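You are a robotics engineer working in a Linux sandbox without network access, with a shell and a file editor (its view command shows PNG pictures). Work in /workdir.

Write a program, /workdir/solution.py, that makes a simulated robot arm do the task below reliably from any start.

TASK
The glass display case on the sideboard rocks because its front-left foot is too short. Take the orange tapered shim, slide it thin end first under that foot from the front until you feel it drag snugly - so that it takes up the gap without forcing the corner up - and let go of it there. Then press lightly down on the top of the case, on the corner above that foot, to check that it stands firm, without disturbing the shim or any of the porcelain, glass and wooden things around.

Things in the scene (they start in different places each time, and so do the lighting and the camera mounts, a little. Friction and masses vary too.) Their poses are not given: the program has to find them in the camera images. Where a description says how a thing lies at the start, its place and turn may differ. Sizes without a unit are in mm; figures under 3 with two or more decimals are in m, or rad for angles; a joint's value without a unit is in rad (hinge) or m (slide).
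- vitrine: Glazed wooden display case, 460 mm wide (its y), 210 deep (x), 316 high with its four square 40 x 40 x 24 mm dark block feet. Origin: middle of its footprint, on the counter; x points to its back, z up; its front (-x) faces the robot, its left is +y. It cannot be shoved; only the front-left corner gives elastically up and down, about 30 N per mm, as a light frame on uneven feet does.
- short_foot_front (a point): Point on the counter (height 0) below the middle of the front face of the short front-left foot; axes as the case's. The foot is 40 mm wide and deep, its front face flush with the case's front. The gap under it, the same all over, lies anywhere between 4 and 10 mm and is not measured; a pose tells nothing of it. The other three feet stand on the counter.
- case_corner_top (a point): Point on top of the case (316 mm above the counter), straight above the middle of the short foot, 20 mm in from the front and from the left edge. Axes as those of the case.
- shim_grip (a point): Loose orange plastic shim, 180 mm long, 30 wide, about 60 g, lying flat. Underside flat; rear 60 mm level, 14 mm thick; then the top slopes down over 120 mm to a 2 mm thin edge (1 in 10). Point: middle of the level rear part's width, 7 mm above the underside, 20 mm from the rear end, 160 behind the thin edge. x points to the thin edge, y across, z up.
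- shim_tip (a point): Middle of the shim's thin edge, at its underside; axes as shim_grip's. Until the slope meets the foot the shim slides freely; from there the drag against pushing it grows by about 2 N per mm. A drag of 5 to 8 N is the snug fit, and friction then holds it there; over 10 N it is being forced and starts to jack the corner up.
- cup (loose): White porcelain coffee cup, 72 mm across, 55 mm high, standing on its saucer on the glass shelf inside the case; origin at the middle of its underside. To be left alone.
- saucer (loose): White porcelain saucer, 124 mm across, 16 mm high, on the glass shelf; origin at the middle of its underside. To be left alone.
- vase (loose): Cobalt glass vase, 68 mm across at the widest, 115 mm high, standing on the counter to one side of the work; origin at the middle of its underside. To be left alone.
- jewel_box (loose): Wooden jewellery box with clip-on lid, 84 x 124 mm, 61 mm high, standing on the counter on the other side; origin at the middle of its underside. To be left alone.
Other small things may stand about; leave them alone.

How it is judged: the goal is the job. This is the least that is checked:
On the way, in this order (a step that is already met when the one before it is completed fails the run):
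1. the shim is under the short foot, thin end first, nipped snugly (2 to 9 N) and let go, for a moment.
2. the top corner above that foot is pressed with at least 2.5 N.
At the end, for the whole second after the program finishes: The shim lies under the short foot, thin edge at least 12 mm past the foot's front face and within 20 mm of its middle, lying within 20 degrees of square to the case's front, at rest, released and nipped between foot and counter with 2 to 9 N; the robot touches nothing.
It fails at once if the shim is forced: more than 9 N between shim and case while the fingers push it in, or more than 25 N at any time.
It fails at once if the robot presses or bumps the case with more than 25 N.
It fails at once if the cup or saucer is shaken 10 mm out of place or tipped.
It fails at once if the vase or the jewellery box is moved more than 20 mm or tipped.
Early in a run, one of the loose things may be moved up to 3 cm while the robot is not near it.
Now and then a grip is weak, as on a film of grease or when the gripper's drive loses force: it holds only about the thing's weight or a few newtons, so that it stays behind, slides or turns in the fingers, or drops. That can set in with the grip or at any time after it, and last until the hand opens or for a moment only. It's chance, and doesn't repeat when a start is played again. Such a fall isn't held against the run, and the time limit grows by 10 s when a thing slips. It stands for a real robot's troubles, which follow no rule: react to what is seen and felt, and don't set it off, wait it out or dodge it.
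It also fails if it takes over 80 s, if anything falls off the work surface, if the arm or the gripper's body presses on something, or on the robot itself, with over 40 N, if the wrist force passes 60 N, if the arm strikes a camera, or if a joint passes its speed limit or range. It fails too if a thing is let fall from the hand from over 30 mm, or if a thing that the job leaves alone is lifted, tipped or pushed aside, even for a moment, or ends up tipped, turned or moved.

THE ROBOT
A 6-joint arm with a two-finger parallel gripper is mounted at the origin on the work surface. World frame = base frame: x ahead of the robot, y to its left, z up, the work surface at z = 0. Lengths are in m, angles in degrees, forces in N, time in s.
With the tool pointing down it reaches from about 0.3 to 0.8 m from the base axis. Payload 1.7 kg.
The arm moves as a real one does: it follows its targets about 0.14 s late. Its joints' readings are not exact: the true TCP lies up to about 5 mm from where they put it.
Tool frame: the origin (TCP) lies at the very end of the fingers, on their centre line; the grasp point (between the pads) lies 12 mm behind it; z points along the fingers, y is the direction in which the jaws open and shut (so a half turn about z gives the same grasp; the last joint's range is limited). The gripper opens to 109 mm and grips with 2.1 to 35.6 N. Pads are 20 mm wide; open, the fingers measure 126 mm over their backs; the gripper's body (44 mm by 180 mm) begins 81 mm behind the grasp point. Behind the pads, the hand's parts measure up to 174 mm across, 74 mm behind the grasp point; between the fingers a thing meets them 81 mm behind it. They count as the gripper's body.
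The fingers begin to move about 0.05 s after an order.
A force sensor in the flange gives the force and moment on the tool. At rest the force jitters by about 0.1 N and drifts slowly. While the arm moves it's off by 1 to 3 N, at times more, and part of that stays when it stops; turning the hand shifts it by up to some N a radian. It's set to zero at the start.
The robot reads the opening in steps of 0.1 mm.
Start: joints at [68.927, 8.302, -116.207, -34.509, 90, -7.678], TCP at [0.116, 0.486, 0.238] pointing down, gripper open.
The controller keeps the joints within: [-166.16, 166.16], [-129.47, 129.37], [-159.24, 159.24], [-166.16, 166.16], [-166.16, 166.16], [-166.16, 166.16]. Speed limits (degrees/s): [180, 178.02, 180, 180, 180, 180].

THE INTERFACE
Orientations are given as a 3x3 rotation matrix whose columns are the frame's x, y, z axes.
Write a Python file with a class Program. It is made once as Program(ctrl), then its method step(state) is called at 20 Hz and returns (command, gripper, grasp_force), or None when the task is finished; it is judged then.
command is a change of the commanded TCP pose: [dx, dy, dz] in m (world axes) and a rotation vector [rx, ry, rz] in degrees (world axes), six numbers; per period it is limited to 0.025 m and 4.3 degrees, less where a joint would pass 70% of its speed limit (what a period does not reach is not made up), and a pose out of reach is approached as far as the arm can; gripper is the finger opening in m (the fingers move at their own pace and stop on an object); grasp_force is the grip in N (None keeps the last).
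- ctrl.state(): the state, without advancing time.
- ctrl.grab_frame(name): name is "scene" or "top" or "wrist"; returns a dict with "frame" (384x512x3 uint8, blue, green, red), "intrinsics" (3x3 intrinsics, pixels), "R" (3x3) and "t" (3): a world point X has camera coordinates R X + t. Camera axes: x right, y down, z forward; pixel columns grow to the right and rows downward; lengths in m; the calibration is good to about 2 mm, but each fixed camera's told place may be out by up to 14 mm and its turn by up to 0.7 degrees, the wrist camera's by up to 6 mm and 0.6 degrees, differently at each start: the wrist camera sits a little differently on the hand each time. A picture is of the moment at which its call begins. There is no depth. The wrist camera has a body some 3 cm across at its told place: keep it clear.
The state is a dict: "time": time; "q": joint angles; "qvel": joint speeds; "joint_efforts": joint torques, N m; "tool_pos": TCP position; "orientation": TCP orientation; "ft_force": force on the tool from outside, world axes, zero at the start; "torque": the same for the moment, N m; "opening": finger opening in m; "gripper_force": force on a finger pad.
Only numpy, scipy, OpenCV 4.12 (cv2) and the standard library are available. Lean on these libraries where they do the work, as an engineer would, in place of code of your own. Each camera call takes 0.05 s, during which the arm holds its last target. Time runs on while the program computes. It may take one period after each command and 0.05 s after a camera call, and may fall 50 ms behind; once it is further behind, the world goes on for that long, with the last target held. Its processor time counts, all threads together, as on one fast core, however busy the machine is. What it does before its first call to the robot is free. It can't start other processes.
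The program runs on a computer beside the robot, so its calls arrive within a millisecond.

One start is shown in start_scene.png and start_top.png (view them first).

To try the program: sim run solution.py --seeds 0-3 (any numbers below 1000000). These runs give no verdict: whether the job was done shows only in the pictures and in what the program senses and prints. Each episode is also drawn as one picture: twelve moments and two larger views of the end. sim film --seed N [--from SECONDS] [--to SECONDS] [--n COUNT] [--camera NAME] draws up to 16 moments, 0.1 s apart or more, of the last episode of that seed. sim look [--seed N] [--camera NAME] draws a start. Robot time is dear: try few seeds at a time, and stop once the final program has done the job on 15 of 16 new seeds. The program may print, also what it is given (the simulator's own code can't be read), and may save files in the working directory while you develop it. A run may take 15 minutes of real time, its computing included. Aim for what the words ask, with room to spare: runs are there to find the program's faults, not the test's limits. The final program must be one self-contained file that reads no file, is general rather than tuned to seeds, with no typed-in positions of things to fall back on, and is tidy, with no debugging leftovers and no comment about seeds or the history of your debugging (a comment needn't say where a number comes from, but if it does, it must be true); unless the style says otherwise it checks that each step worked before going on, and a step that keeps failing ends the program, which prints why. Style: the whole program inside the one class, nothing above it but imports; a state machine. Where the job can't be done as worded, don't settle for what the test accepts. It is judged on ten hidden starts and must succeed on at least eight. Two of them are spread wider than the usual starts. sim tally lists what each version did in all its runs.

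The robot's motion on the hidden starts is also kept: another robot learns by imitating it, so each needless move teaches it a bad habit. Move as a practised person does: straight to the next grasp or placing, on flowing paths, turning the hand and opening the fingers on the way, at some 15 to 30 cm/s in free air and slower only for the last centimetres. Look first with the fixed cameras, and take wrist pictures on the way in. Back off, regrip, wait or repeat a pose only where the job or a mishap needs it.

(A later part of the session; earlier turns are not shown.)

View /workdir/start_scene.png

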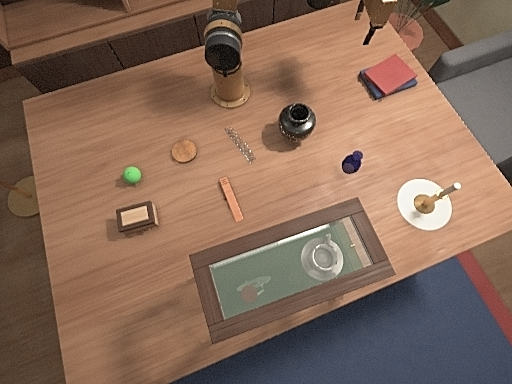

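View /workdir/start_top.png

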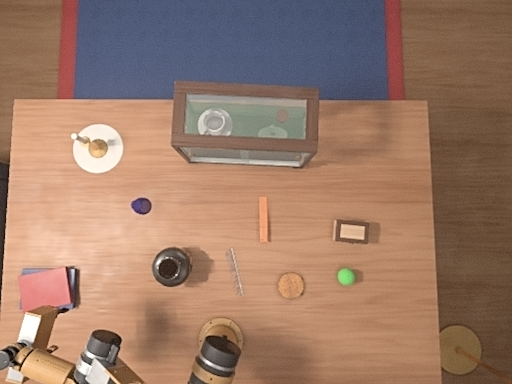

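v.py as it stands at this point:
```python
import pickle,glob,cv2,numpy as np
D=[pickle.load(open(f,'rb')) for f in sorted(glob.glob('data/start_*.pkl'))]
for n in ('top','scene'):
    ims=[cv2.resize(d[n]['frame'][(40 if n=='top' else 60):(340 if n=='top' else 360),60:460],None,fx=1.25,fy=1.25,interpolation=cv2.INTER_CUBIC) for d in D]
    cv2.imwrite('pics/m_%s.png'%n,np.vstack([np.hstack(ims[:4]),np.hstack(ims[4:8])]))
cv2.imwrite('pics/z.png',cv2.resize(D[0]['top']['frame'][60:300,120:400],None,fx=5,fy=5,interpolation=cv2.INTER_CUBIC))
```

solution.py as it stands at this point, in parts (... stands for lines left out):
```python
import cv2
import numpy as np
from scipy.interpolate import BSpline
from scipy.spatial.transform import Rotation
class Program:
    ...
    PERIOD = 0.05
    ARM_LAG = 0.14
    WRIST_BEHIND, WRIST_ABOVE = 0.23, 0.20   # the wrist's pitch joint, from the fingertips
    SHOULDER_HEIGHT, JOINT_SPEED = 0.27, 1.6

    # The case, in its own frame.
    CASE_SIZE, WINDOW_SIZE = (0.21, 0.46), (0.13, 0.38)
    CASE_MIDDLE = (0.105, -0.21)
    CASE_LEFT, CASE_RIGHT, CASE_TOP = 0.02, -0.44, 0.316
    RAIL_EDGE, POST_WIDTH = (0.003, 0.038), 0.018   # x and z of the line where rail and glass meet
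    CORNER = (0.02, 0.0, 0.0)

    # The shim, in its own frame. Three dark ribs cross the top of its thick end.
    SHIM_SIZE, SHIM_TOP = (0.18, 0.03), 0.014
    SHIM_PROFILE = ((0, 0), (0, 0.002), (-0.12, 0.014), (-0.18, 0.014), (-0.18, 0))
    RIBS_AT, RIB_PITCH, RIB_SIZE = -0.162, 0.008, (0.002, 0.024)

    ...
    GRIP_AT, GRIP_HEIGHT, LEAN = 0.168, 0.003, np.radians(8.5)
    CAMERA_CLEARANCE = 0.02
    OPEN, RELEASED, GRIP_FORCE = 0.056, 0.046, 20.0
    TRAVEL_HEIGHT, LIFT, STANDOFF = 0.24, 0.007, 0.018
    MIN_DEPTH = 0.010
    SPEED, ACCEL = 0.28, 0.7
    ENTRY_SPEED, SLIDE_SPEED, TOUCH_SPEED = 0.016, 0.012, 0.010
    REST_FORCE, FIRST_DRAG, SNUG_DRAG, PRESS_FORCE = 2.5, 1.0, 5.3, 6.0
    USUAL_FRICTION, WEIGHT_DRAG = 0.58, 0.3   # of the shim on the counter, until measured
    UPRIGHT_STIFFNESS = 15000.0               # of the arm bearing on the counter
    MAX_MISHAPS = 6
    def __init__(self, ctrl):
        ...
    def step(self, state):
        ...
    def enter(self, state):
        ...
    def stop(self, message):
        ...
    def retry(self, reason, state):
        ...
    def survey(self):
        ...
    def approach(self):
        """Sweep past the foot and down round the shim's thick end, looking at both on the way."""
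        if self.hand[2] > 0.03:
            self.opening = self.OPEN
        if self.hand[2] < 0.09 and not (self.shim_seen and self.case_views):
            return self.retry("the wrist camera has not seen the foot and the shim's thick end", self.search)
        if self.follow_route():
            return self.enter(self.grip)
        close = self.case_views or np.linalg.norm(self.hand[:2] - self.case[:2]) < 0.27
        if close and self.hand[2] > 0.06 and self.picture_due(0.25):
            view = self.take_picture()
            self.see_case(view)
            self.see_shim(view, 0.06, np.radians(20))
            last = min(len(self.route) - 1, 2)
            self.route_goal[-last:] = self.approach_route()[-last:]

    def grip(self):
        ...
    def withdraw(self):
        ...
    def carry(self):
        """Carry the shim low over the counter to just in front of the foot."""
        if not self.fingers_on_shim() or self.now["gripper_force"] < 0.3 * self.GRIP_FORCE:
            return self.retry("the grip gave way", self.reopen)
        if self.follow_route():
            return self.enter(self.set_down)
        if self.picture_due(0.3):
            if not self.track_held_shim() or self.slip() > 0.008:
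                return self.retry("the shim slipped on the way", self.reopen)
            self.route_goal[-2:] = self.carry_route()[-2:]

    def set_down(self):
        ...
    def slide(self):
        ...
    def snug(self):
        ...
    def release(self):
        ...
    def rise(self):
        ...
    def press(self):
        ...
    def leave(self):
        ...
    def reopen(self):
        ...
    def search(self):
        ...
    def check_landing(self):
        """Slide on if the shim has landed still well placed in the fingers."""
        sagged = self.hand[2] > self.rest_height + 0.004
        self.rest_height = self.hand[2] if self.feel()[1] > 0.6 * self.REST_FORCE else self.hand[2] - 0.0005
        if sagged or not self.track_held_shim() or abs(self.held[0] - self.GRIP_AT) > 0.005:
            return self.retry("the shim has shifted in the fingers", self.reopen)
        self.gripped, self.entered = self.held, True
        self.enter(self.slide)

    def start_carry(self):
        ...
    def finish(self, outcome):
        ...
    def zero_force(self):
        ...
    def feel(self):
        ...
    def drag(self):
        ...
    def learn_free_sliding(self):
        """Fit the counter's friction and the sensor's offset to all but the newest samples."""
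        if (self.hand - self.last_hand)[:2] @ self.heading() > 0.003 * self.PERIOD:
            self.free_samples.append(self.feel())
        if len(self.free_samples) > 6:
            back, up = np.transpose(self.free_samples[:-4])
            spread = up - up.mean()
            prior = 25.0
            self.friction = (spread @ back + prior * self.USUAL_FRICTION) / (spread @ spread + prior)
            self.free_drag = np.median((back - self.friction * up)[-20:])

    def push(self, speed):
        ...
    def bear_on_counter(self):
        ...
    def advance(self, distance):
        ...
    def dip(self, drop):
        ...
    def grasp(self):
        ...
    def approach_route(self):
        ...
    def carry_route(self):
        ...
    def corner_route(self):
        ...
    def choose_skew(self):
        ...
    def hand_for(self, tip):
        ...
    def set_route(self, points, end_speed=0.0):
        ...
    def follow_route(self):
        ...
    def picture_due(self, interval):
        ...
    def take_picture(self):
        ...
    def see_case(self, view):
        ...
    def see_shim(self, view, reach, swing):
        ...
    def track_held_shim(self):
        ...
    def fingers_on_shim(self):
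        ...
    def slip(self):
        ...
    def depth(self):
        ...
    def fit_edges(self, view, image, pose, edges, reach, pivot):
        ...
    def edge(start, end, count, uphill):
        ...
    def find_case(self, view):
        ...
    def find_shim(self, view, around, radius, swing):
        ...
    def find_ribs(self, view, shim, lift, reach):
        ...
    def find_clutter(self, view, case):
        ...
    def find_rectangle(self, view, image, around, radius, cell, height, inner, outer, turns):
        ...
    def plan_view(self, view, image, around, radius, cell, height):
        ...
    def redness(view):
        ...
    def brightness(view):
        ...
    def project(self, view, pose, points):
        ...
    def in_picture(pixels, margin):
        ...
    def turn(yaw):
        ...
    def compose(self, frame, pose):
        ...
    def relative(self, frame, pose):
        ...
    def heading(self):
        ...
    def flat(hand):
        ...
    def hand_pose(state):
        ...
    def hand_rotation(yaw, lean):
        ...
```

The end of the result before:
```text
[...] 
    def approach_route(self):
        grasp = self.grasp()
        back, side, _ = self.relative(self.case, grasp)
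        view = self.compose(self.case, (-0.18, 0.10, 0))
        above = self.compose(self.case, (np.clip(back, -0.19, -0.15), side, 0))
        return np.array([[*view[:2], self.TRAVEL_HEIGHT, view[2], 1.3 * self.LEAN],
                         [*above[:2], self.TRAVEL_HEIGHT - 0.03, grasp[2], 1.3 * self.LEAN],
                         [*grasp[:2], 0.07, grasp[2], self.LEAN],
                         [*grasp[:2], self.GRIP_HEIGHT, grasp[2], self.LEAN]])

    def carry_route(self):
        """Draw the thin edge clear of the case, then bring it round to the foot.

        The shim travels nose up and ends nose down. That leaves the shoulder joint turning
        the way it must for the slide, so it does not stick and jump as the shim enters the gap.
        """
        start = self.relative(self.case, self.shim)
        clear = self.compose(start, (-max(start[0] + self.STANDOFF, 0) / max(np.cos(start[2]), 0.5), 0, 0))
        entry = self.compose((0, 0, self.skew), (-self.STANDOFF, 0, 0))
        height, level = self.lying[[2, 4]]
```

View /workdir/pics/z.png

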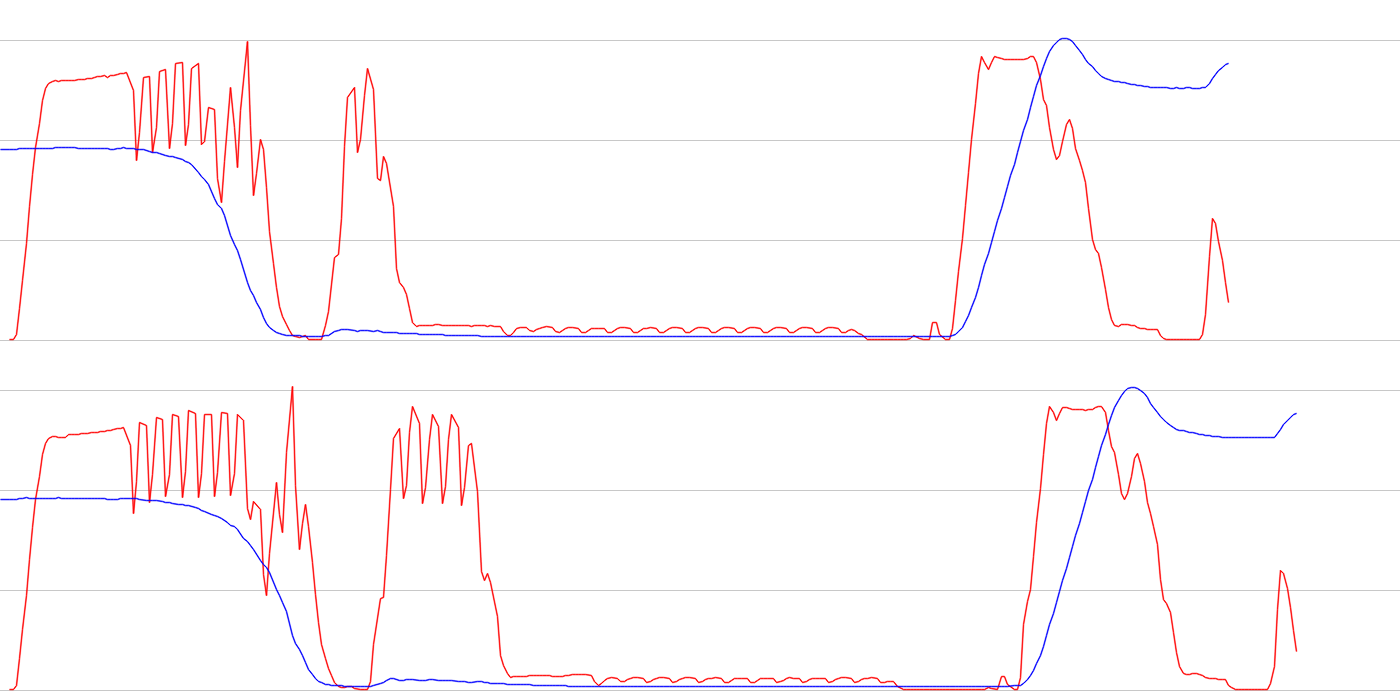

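```bash
cd /workdir; python3 - <<'E'
s=open('solution.py').read()
def rep(a,b):
    global s
    assert s.count(a)==1,a
    s=s.replace(a,b)
rep("self.picture_due(0.25)","self.picture_due(0.35)")
rep("self.picture_due(0.3):","self.picture_due(0.5):")
rep("""        self.rest_height = self.hand[2] if self.feel()[1] > 0.6 * self.REST_FORCE else self.hand[2] - 0.0005
""","""        still_to_sink = 0.0 if self.feel()[1] > 0.6 * self.REST_FORCE else 0.0005
        self.rest_height = self.hand[2] - still_to_sink
""")
rep("""            spread = up - up.mean()
            prior = 25.0
            self.friction = (spread @ back + prior * self.USUAL_FRICTION) / (spread @ spread + prior)
""","""            spread, prior_weight = up - up.mean(), 25.0
            self.friction = (spread @ back + prior_weight * self.USUAL_FRICTION) / (spread @ spread + prior_weight)
""")
rep("""    RAIL_EDGE, POST_WIDTH = (0.003, 0.038), 0.018   # x and z of the line where rail and glass meet
""","""    RAIL_EDGE = (0.003, 0.038)   # x and z of the line where the front rail meets the glass
    POST_WIDTH = 0.018
""")
open('solution.py','w').write(s)
E
sim run solution.py --seeds 200-207
```

```text
seed 200: ran (21.8 s)
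  peaks (forces smoothed over 0.04 s; joint_speed as a share of its limit): {'wrist_N': 17.48, 'joint_speed': 0.45}
  printed:
    Done: shim 75 mm in at a drag of 5.3 N, corner firm under 5.4 N.
seed 201: ran (20.65 s)
  peaks (forces smoothed over 0.04 s; joint_speed as a share of its limit): {'wrist_N': 10.18, 'joint_speed': 0.34}
  printed:
    Done: shim 51 mm in at a drag of 5.3 N, corner firm under 5.5 N.
seed 202: ran (17.9 s)
  peaks (forces smoothed over 0.04 s; joint_speed as a share of its limit): {'wrist_N': 12.0, 'joint_speed': 0.42}
  printed:
    Done: shim 37 mm in at a drag of 5.5 N, corner firm under 5.5 N.
seed 203: ran (22.05 s)
  peaks (forces smoothed over 0.04 s; joint_speed as a share of its limit): {'wrist_N': 17.38, 'joint_speed': 0.49}
  printed:
    Trying again: the shim slid in the fingers.
    Done: shim 48 mm in at a drag of 5.4 N, corner firm under 5.9 N.
seed 204: ran (18.6 s)
  peaks (forces smoothed over 0.04 s; joint_speed as a share of its limit): {'wrist_N': 11.73, 'joint_speed': 0.46}
  printed:
    Done: shim 37 mm in at a drag of 5.4 N, corner firm under 5.8 N.
seed 205: ran (22.1 s)
  peaks (forces smoothed over 0.04 s; joint_speed as a share of its limit): {'wrist_N': 17.35, 'joint_speed': 0.49}
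  printed:
    Done: shim 81 mm in at a drag of 5.4 N, corner firm under 5.2 N.
seed 206: ran (23.4 s)
  peaks (forces smoothed over 0.04 s; joint_speed as a share of its limit): {'wrist_N': 18.51, 'joint_speed': 0.35}
  printed:
    Done: shim 81 mm in at a drag of 5.3 N, corner firm under 5.5 N.
seed 207: ran (19.55 s)
  peaks (forces smoothed over 0.04 s; joint_speed as a share of its limit): {'wrist_N': 11.29, 'joint_speed': 0.37}
  printed:
    Done: shim 47 mm in at a drag of 5.4 N, corner firm under 5.0 N.
seed 200 drawn, picture: /workdir/pics/film_43_200.png
seed 201 drawn, picture: /workdir/pics/film_43_201.png
seed 202 drawn, picture: /workdir/pics/film_43_202.png
seed 203 drawn, picture: /workdir/pics/film_43_203.png
seed 204 drawn, picture: /workdir/pics/film_43_204.png
seed 205 drawn, picture: /workdir/pics/film_43_205.png
seed 206 drawn, picture: /workdir/pics/film_43_206.png
seed 207 drawn, picture: /workdir/pics/film_43_207.png
8 run
```

```bash
cd /workdir; sim run solution.py --seeds 208-215; python3 - <<'E'
import cv2,glob,numpy as np
F=sorted(glob.glob('pics/film_*_2[01][0-9].png'),key=lambda f:f[-7:]);ims=[]
for f in F:
    a=cv2.imread(f);t=a[745:1085,700:1140].copy();cv2.putText(t,f[-7:-4],(360,20),0,.7,(255,255,255),2);ims.append(t)
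cv2.imwrite('pics/z.png',np.vstack([np.hstack(ims[i:i+4]) for i in range(0,16,4)]))
E
```

View /workdir/pics/z.png

```text
seed 208: ran (22.2 s)
  peaks (forces smoothed over 0.04 s; joint_speed as a share of its limit): {'wrist_N': 8.25, 'joint_speed': 0.35}
  printed:
    Done: shim 66 mm in at a drag of 5.5 N, corner firm under 4.7 N.
seed 209: ran (18.45 s)
  peaks (forces smoothed over 0.04 s; joint_speed as a share of its limit): {'wrist_N': 11.31, 'joint_speed': 0.48}
  printed:
    Done: shim 42 mm in at a drag of 5.5 N, corner firm under 5.2 N.
seed 210: ran (21.8 s)
  peaks (forces smoothed over 0.04 s; joint_speed as a share of its limit): {'wrist_N': 12.75, 'joint_speed': 0.5}
  printed:
    Done: shim 73 mm in at a drag of 5.4 N, corner firm under 5.2 N.
seed 211: ran (18.75 s)
  peaks (forces smoothed over 0.04 s; joint_speed as a share of its limit): {'wrist_N': 15.53, 'joint_speed': 0.37}
  printed:
    Done: shim 28 mm in at a drag of 5.5 N, corner firm under 5.0 N.
seed 212: ran (21.8 s)
  peaks (forces smoothed over 0.04 s; joint_speed as a share of its limit): {'wrist_N': 11.62, 'joint_speed': 0.36}
  printed:
    Done: shim 65 mm in at a drag of 5.3 N, corner firm under 6.1 N.
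seed 213: ran (18.5 s)
  peaks (forces smoothed over 0.04 s; joint_speed as a share of its limit): {'wrist_N': 14.29, 'joint_speed': 0.42}
  printed:
    Done: shim 31 mm in at a drag of 5.6 N, corner firm under 5.2 N.
seed 214: ran (23.1 s)
  peaks (forces smoothed over 0.04 s; joint_speed as a share of its limit): {'wrist_N': 15.02, 'joint_speed': 0.34}
  printed:
    Done: shim 79 mm in at a drag of 5.5 N, corner firm under 4.9 N.
seed 215: ran (19.65 s)
  peaks (forces smoothed over 0.04 s; joint_speed as a share of its limit): {'wrist_N': 10.93, 'joint_speed': 0.4}
  printed:
    Done: shim 43 mm in at a drag of 5.4 N, corner firm under 5.3 N.
seed 208 drawn, picture: /workdir/pics/film_51_208.png
seed 209 drawn, picture: /workdir/pics/film_51_209.png
seed 210 drawn, picture: /workdir/pics/film_51_210.png
seed 211 drawn, picture: /workdir/pics/film_51_211.png
seed 212 drawn, picture: /workdir/pics/film_51_212.png
seed 213 drawn, picture: /workdir/pics/film_51_213.png
seed 214 drawn, picture: /workdir/pics/film_51_214.png
seed 215 drawn, picture: /workdir/pics/film_51_215.png
8 run
```

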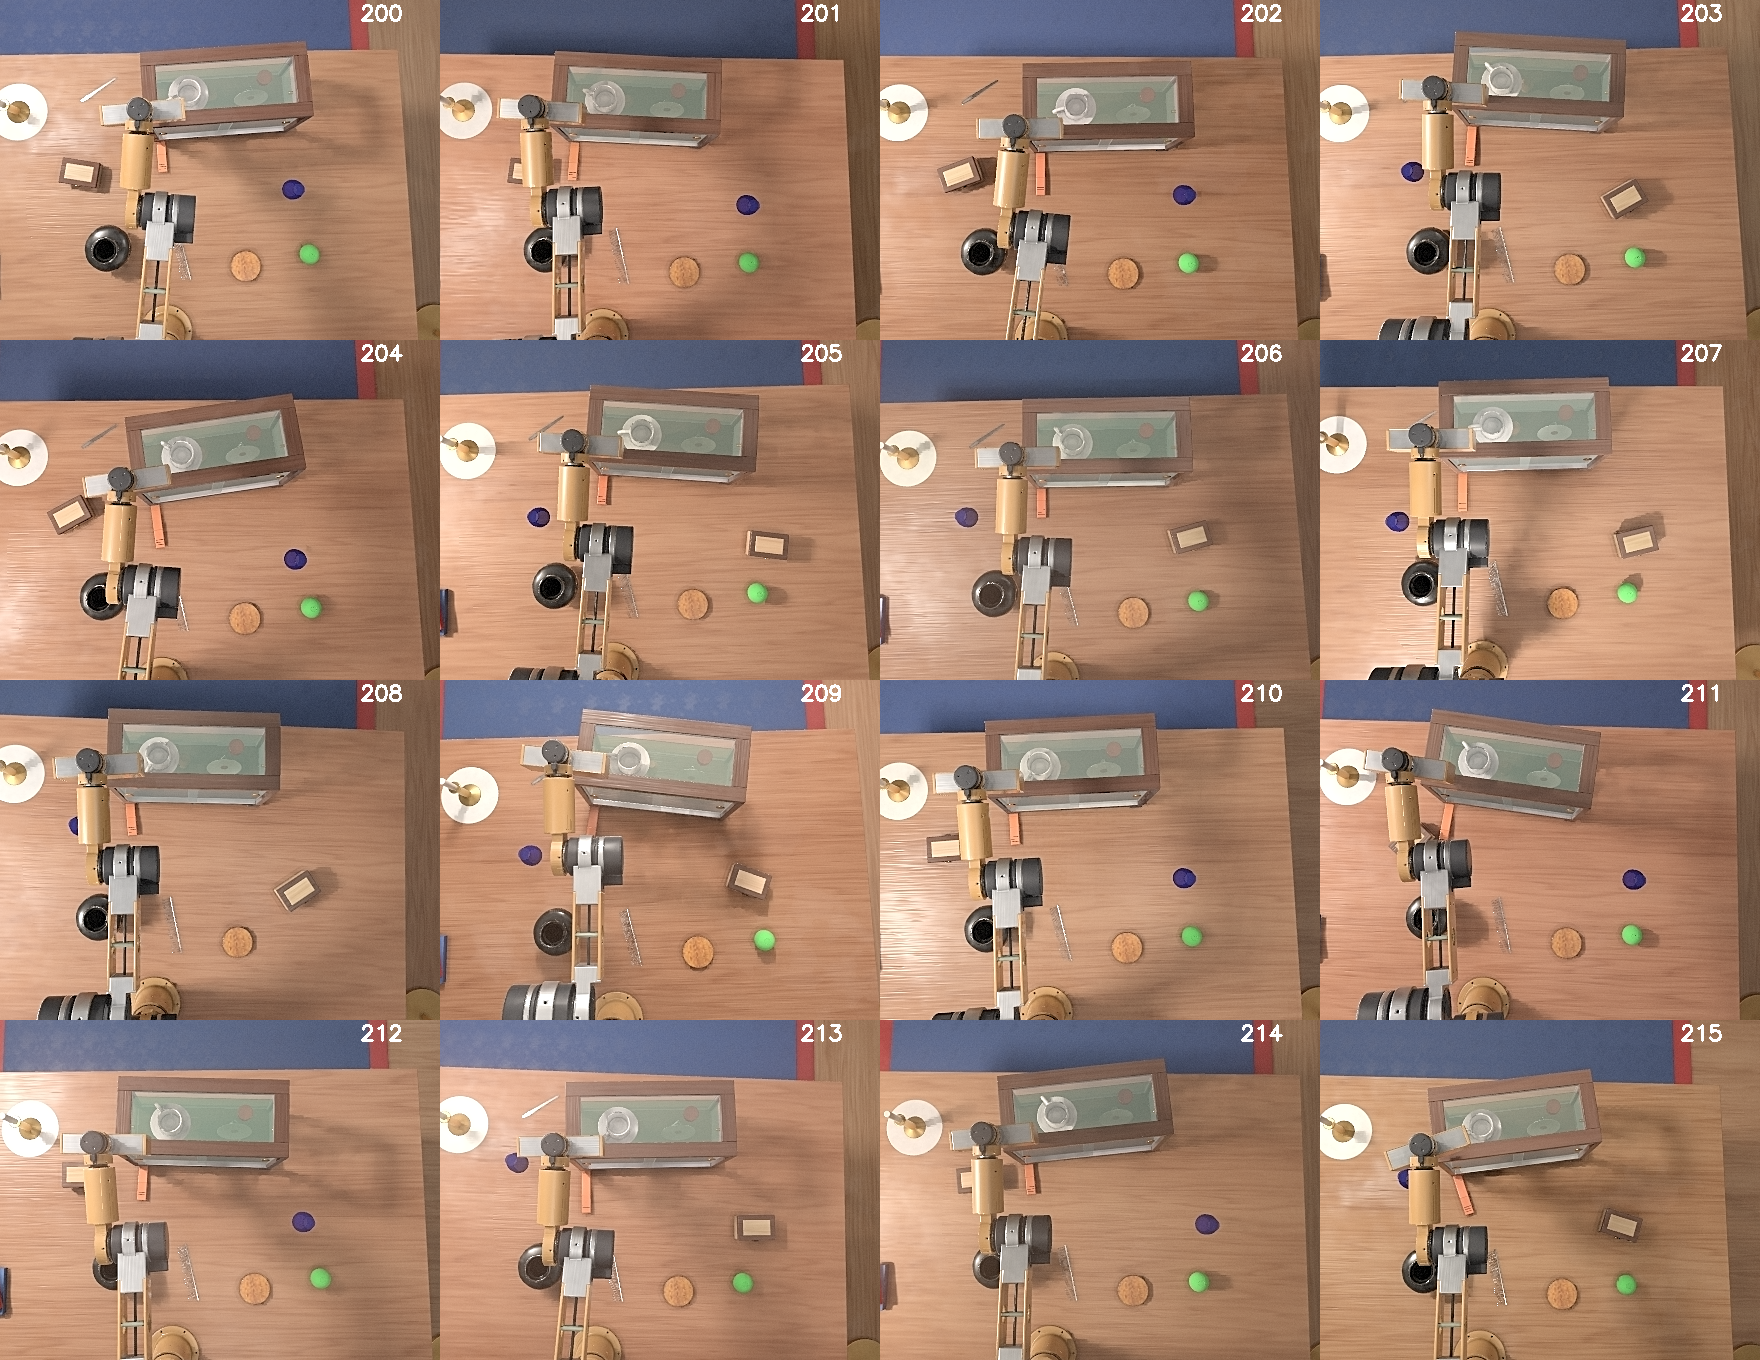

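```bash
cd /workdir; sim film --seed 211 --from 5 --to 14 --n 12 --camera wrist; sim film --seed 215 --from 4 --to 15 --n 8 --camera scene;  sim film --seed 211 --from 0 --to 18 --n 12 --camera top; sim tally | tail -8
```

```text
picture: /workdir/pics/part_1_211.png
picture: /workdir/pics/part_2_215.png
picture: /workdir/pics/part_3_211.png
version 4, dev.py: 2 runs, on seeds 0-1; peak wrist force 20 N, highest fall 0 mm, largest shift of a thing to be left alone 0 mm
version 5, dev.py: 4 runs, on seeds 0-3; peak wrist force 25 N, highest fall 0 mm, largest shift of a thing to be left alone 0 mm
version 6, dev.py: 8 runs, on seeds 0-4,19,22,28; peak wrist force 29 N, highest fall 0 mm, largest shift of a thing to be left alone 0 mm
version 7, dev.py: 1 runs, on seeds 19; peak wrist force 24 N, highest fall 0 mm, largest shift of a thing to be left alone 0 mm
version 8, f1.py: 1 runs, on seeds 5; peak wrist force 16 N, highest fall 0 mm, largest shift of a thing to be left alone 0 mm
version 9, f2.py: 1 runs, on seeds 6; peak wrist force 28 N, highest fall 0 mm, largest shift of a thing to be left alone 0 mm
version 10, dev.py: 8 runs, on seeds 19,100-106; peak wrist force 18 N, highest fall 0 mm, largest shift of a thing to be left alone 0 mm
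version 11, solution.py as it stands: 16 runs, on seeds 200-215; peak wrist force 18 N, highest fall 0 mm, largest shift of a thing to be left alone 42 mm
```

View /workdir/pics/part_1_211.png

View /workdir/pics/part_3_211.png

View /workdir/pics/part_2_215.png

```bash
cd /workdir; sim tally
```

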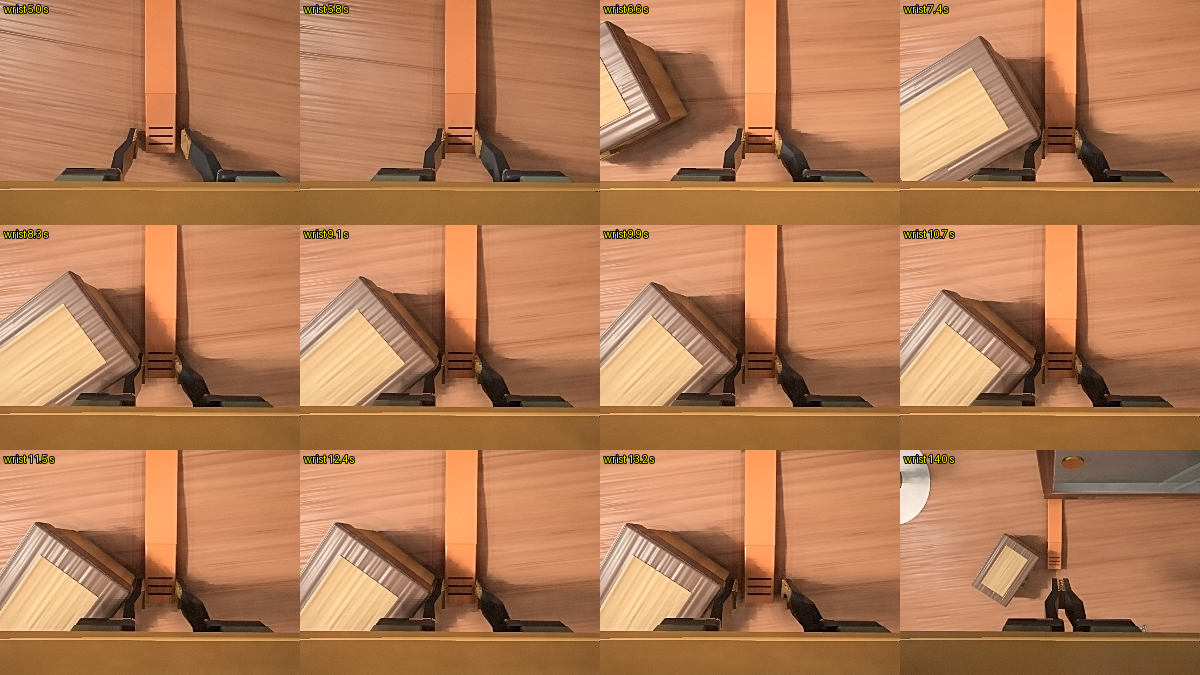

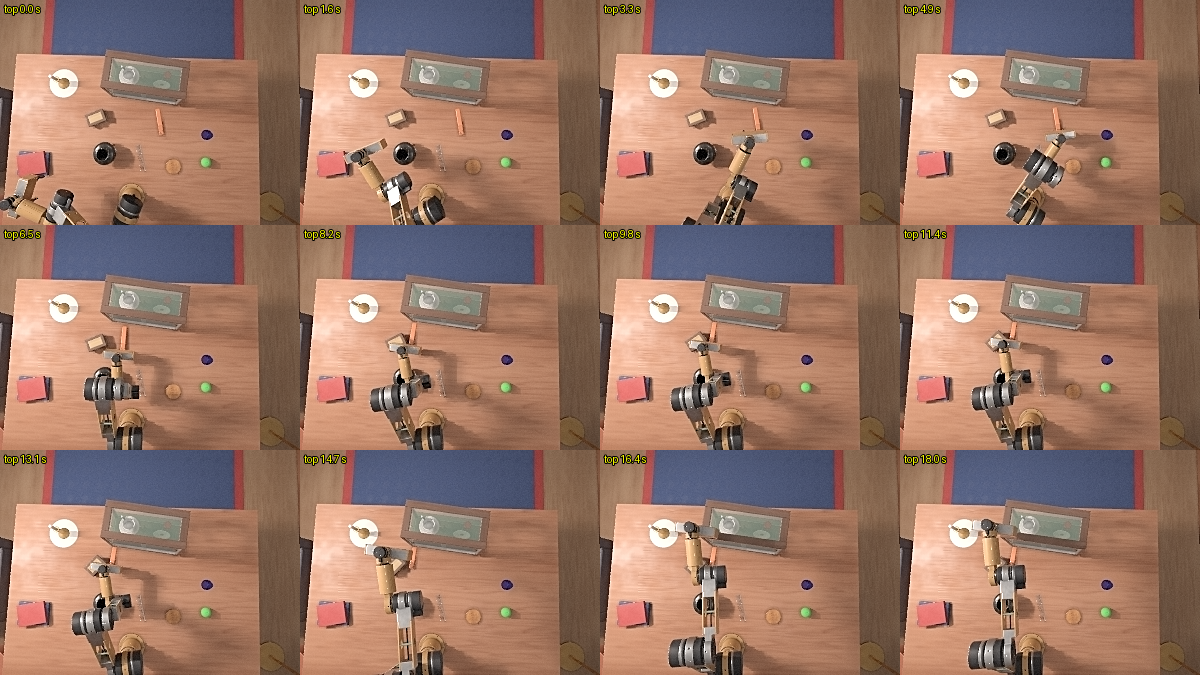

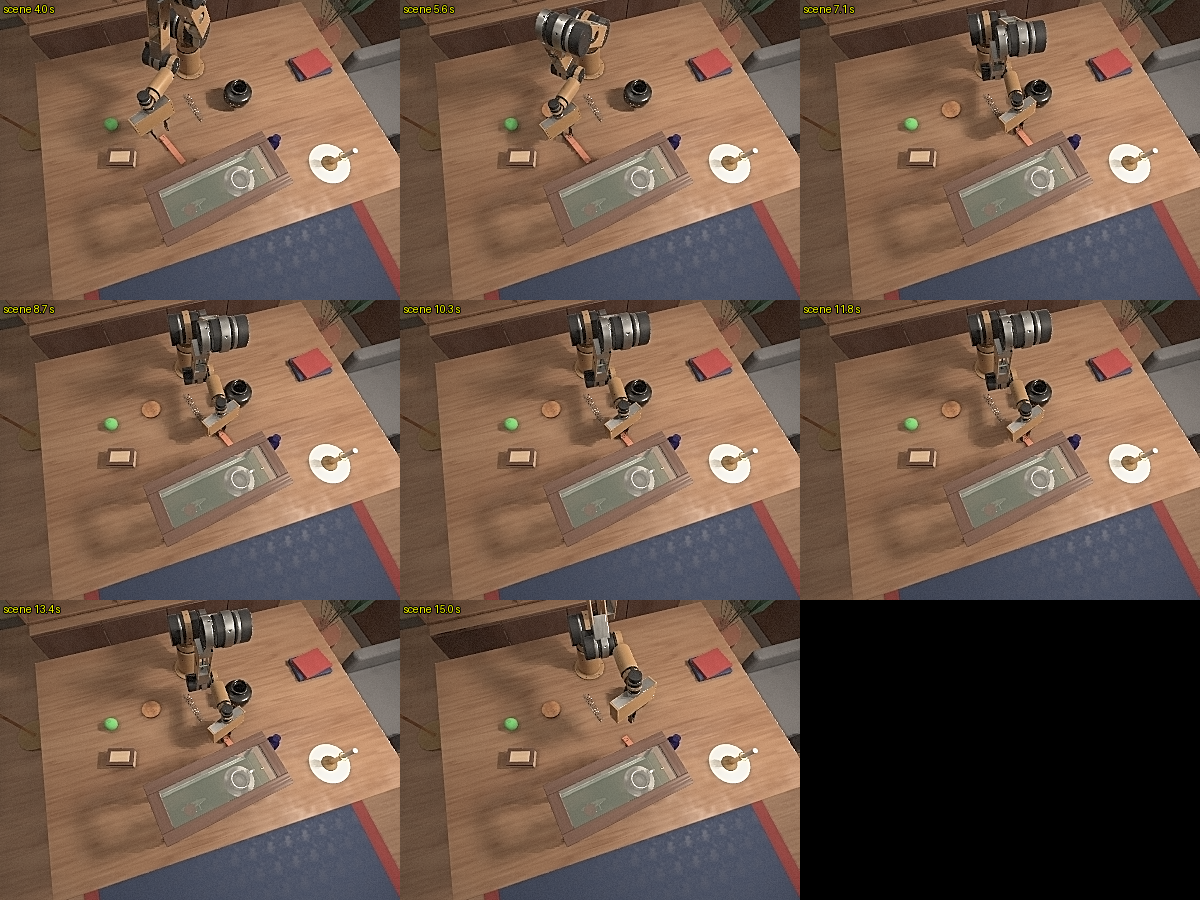

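```text
version 1, cap.py: 8 runs, on seeds 0-7; peak wrist force 0 N, highest fall 0 mm, largest shift of a thing to be left alone 0 mm
version 2, ex.py: 1 runs, on seeds 0; peak wrist force 1 N, highest fall 0 mm, largest shift of a thing to be left alone 0 mm
version 3, dev.py: 1 runs, on seeds 0; peak wrist force 14 N, highest fall 0 mm, largest shift of a thing to be left alone 0 mm
version 4, dev.py: 2 runs, on seeds 0-1; peak wrist force 20 N, highest fall 0 mm, largest shift of a thing to be left alone 0 mm
version 5, dev.py: 4 runs, on seeds 0-3; peak wrist force 25 N, highest fall 0 mm, largest shift of a thing to be left alone 0 mm
version 6, dev.py: 8 runs, on seeds 0-4,19,22,28; peak wrist force 29 N, highest fall 0 mm, largest shift of a thing to be left alone 0 mm
version 7, dev.py: 1 runs, on seeds 19; peak wrist force 24 N, highest fall 0 mm, largest shift of a thing to be left alone 0 mm
version 8, f1.py: 1 runs, on seeds 5; peak wrist force 16 N, highest fall 0 mm, largest shift of a thing to be left alone 0 mm
version 9, f2.py: 1 runs, on seeds 6; peak wrist force 28 N, highest fall 0 mm, largest shift of a thing to be left alone 0 mm
version 10, dev.py: 8 runs, on seeds 19,100-106; peak wrist force 18 N, highest fall 0 mm, largest shift of a thing to be left alone 0 mm
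version 11, solution.py as it stands: 16 runs, on seeds 200-215; peak wrist force 18 N, highest fall 0 mm, largest shift of a thing to be left alone 42 mm
```

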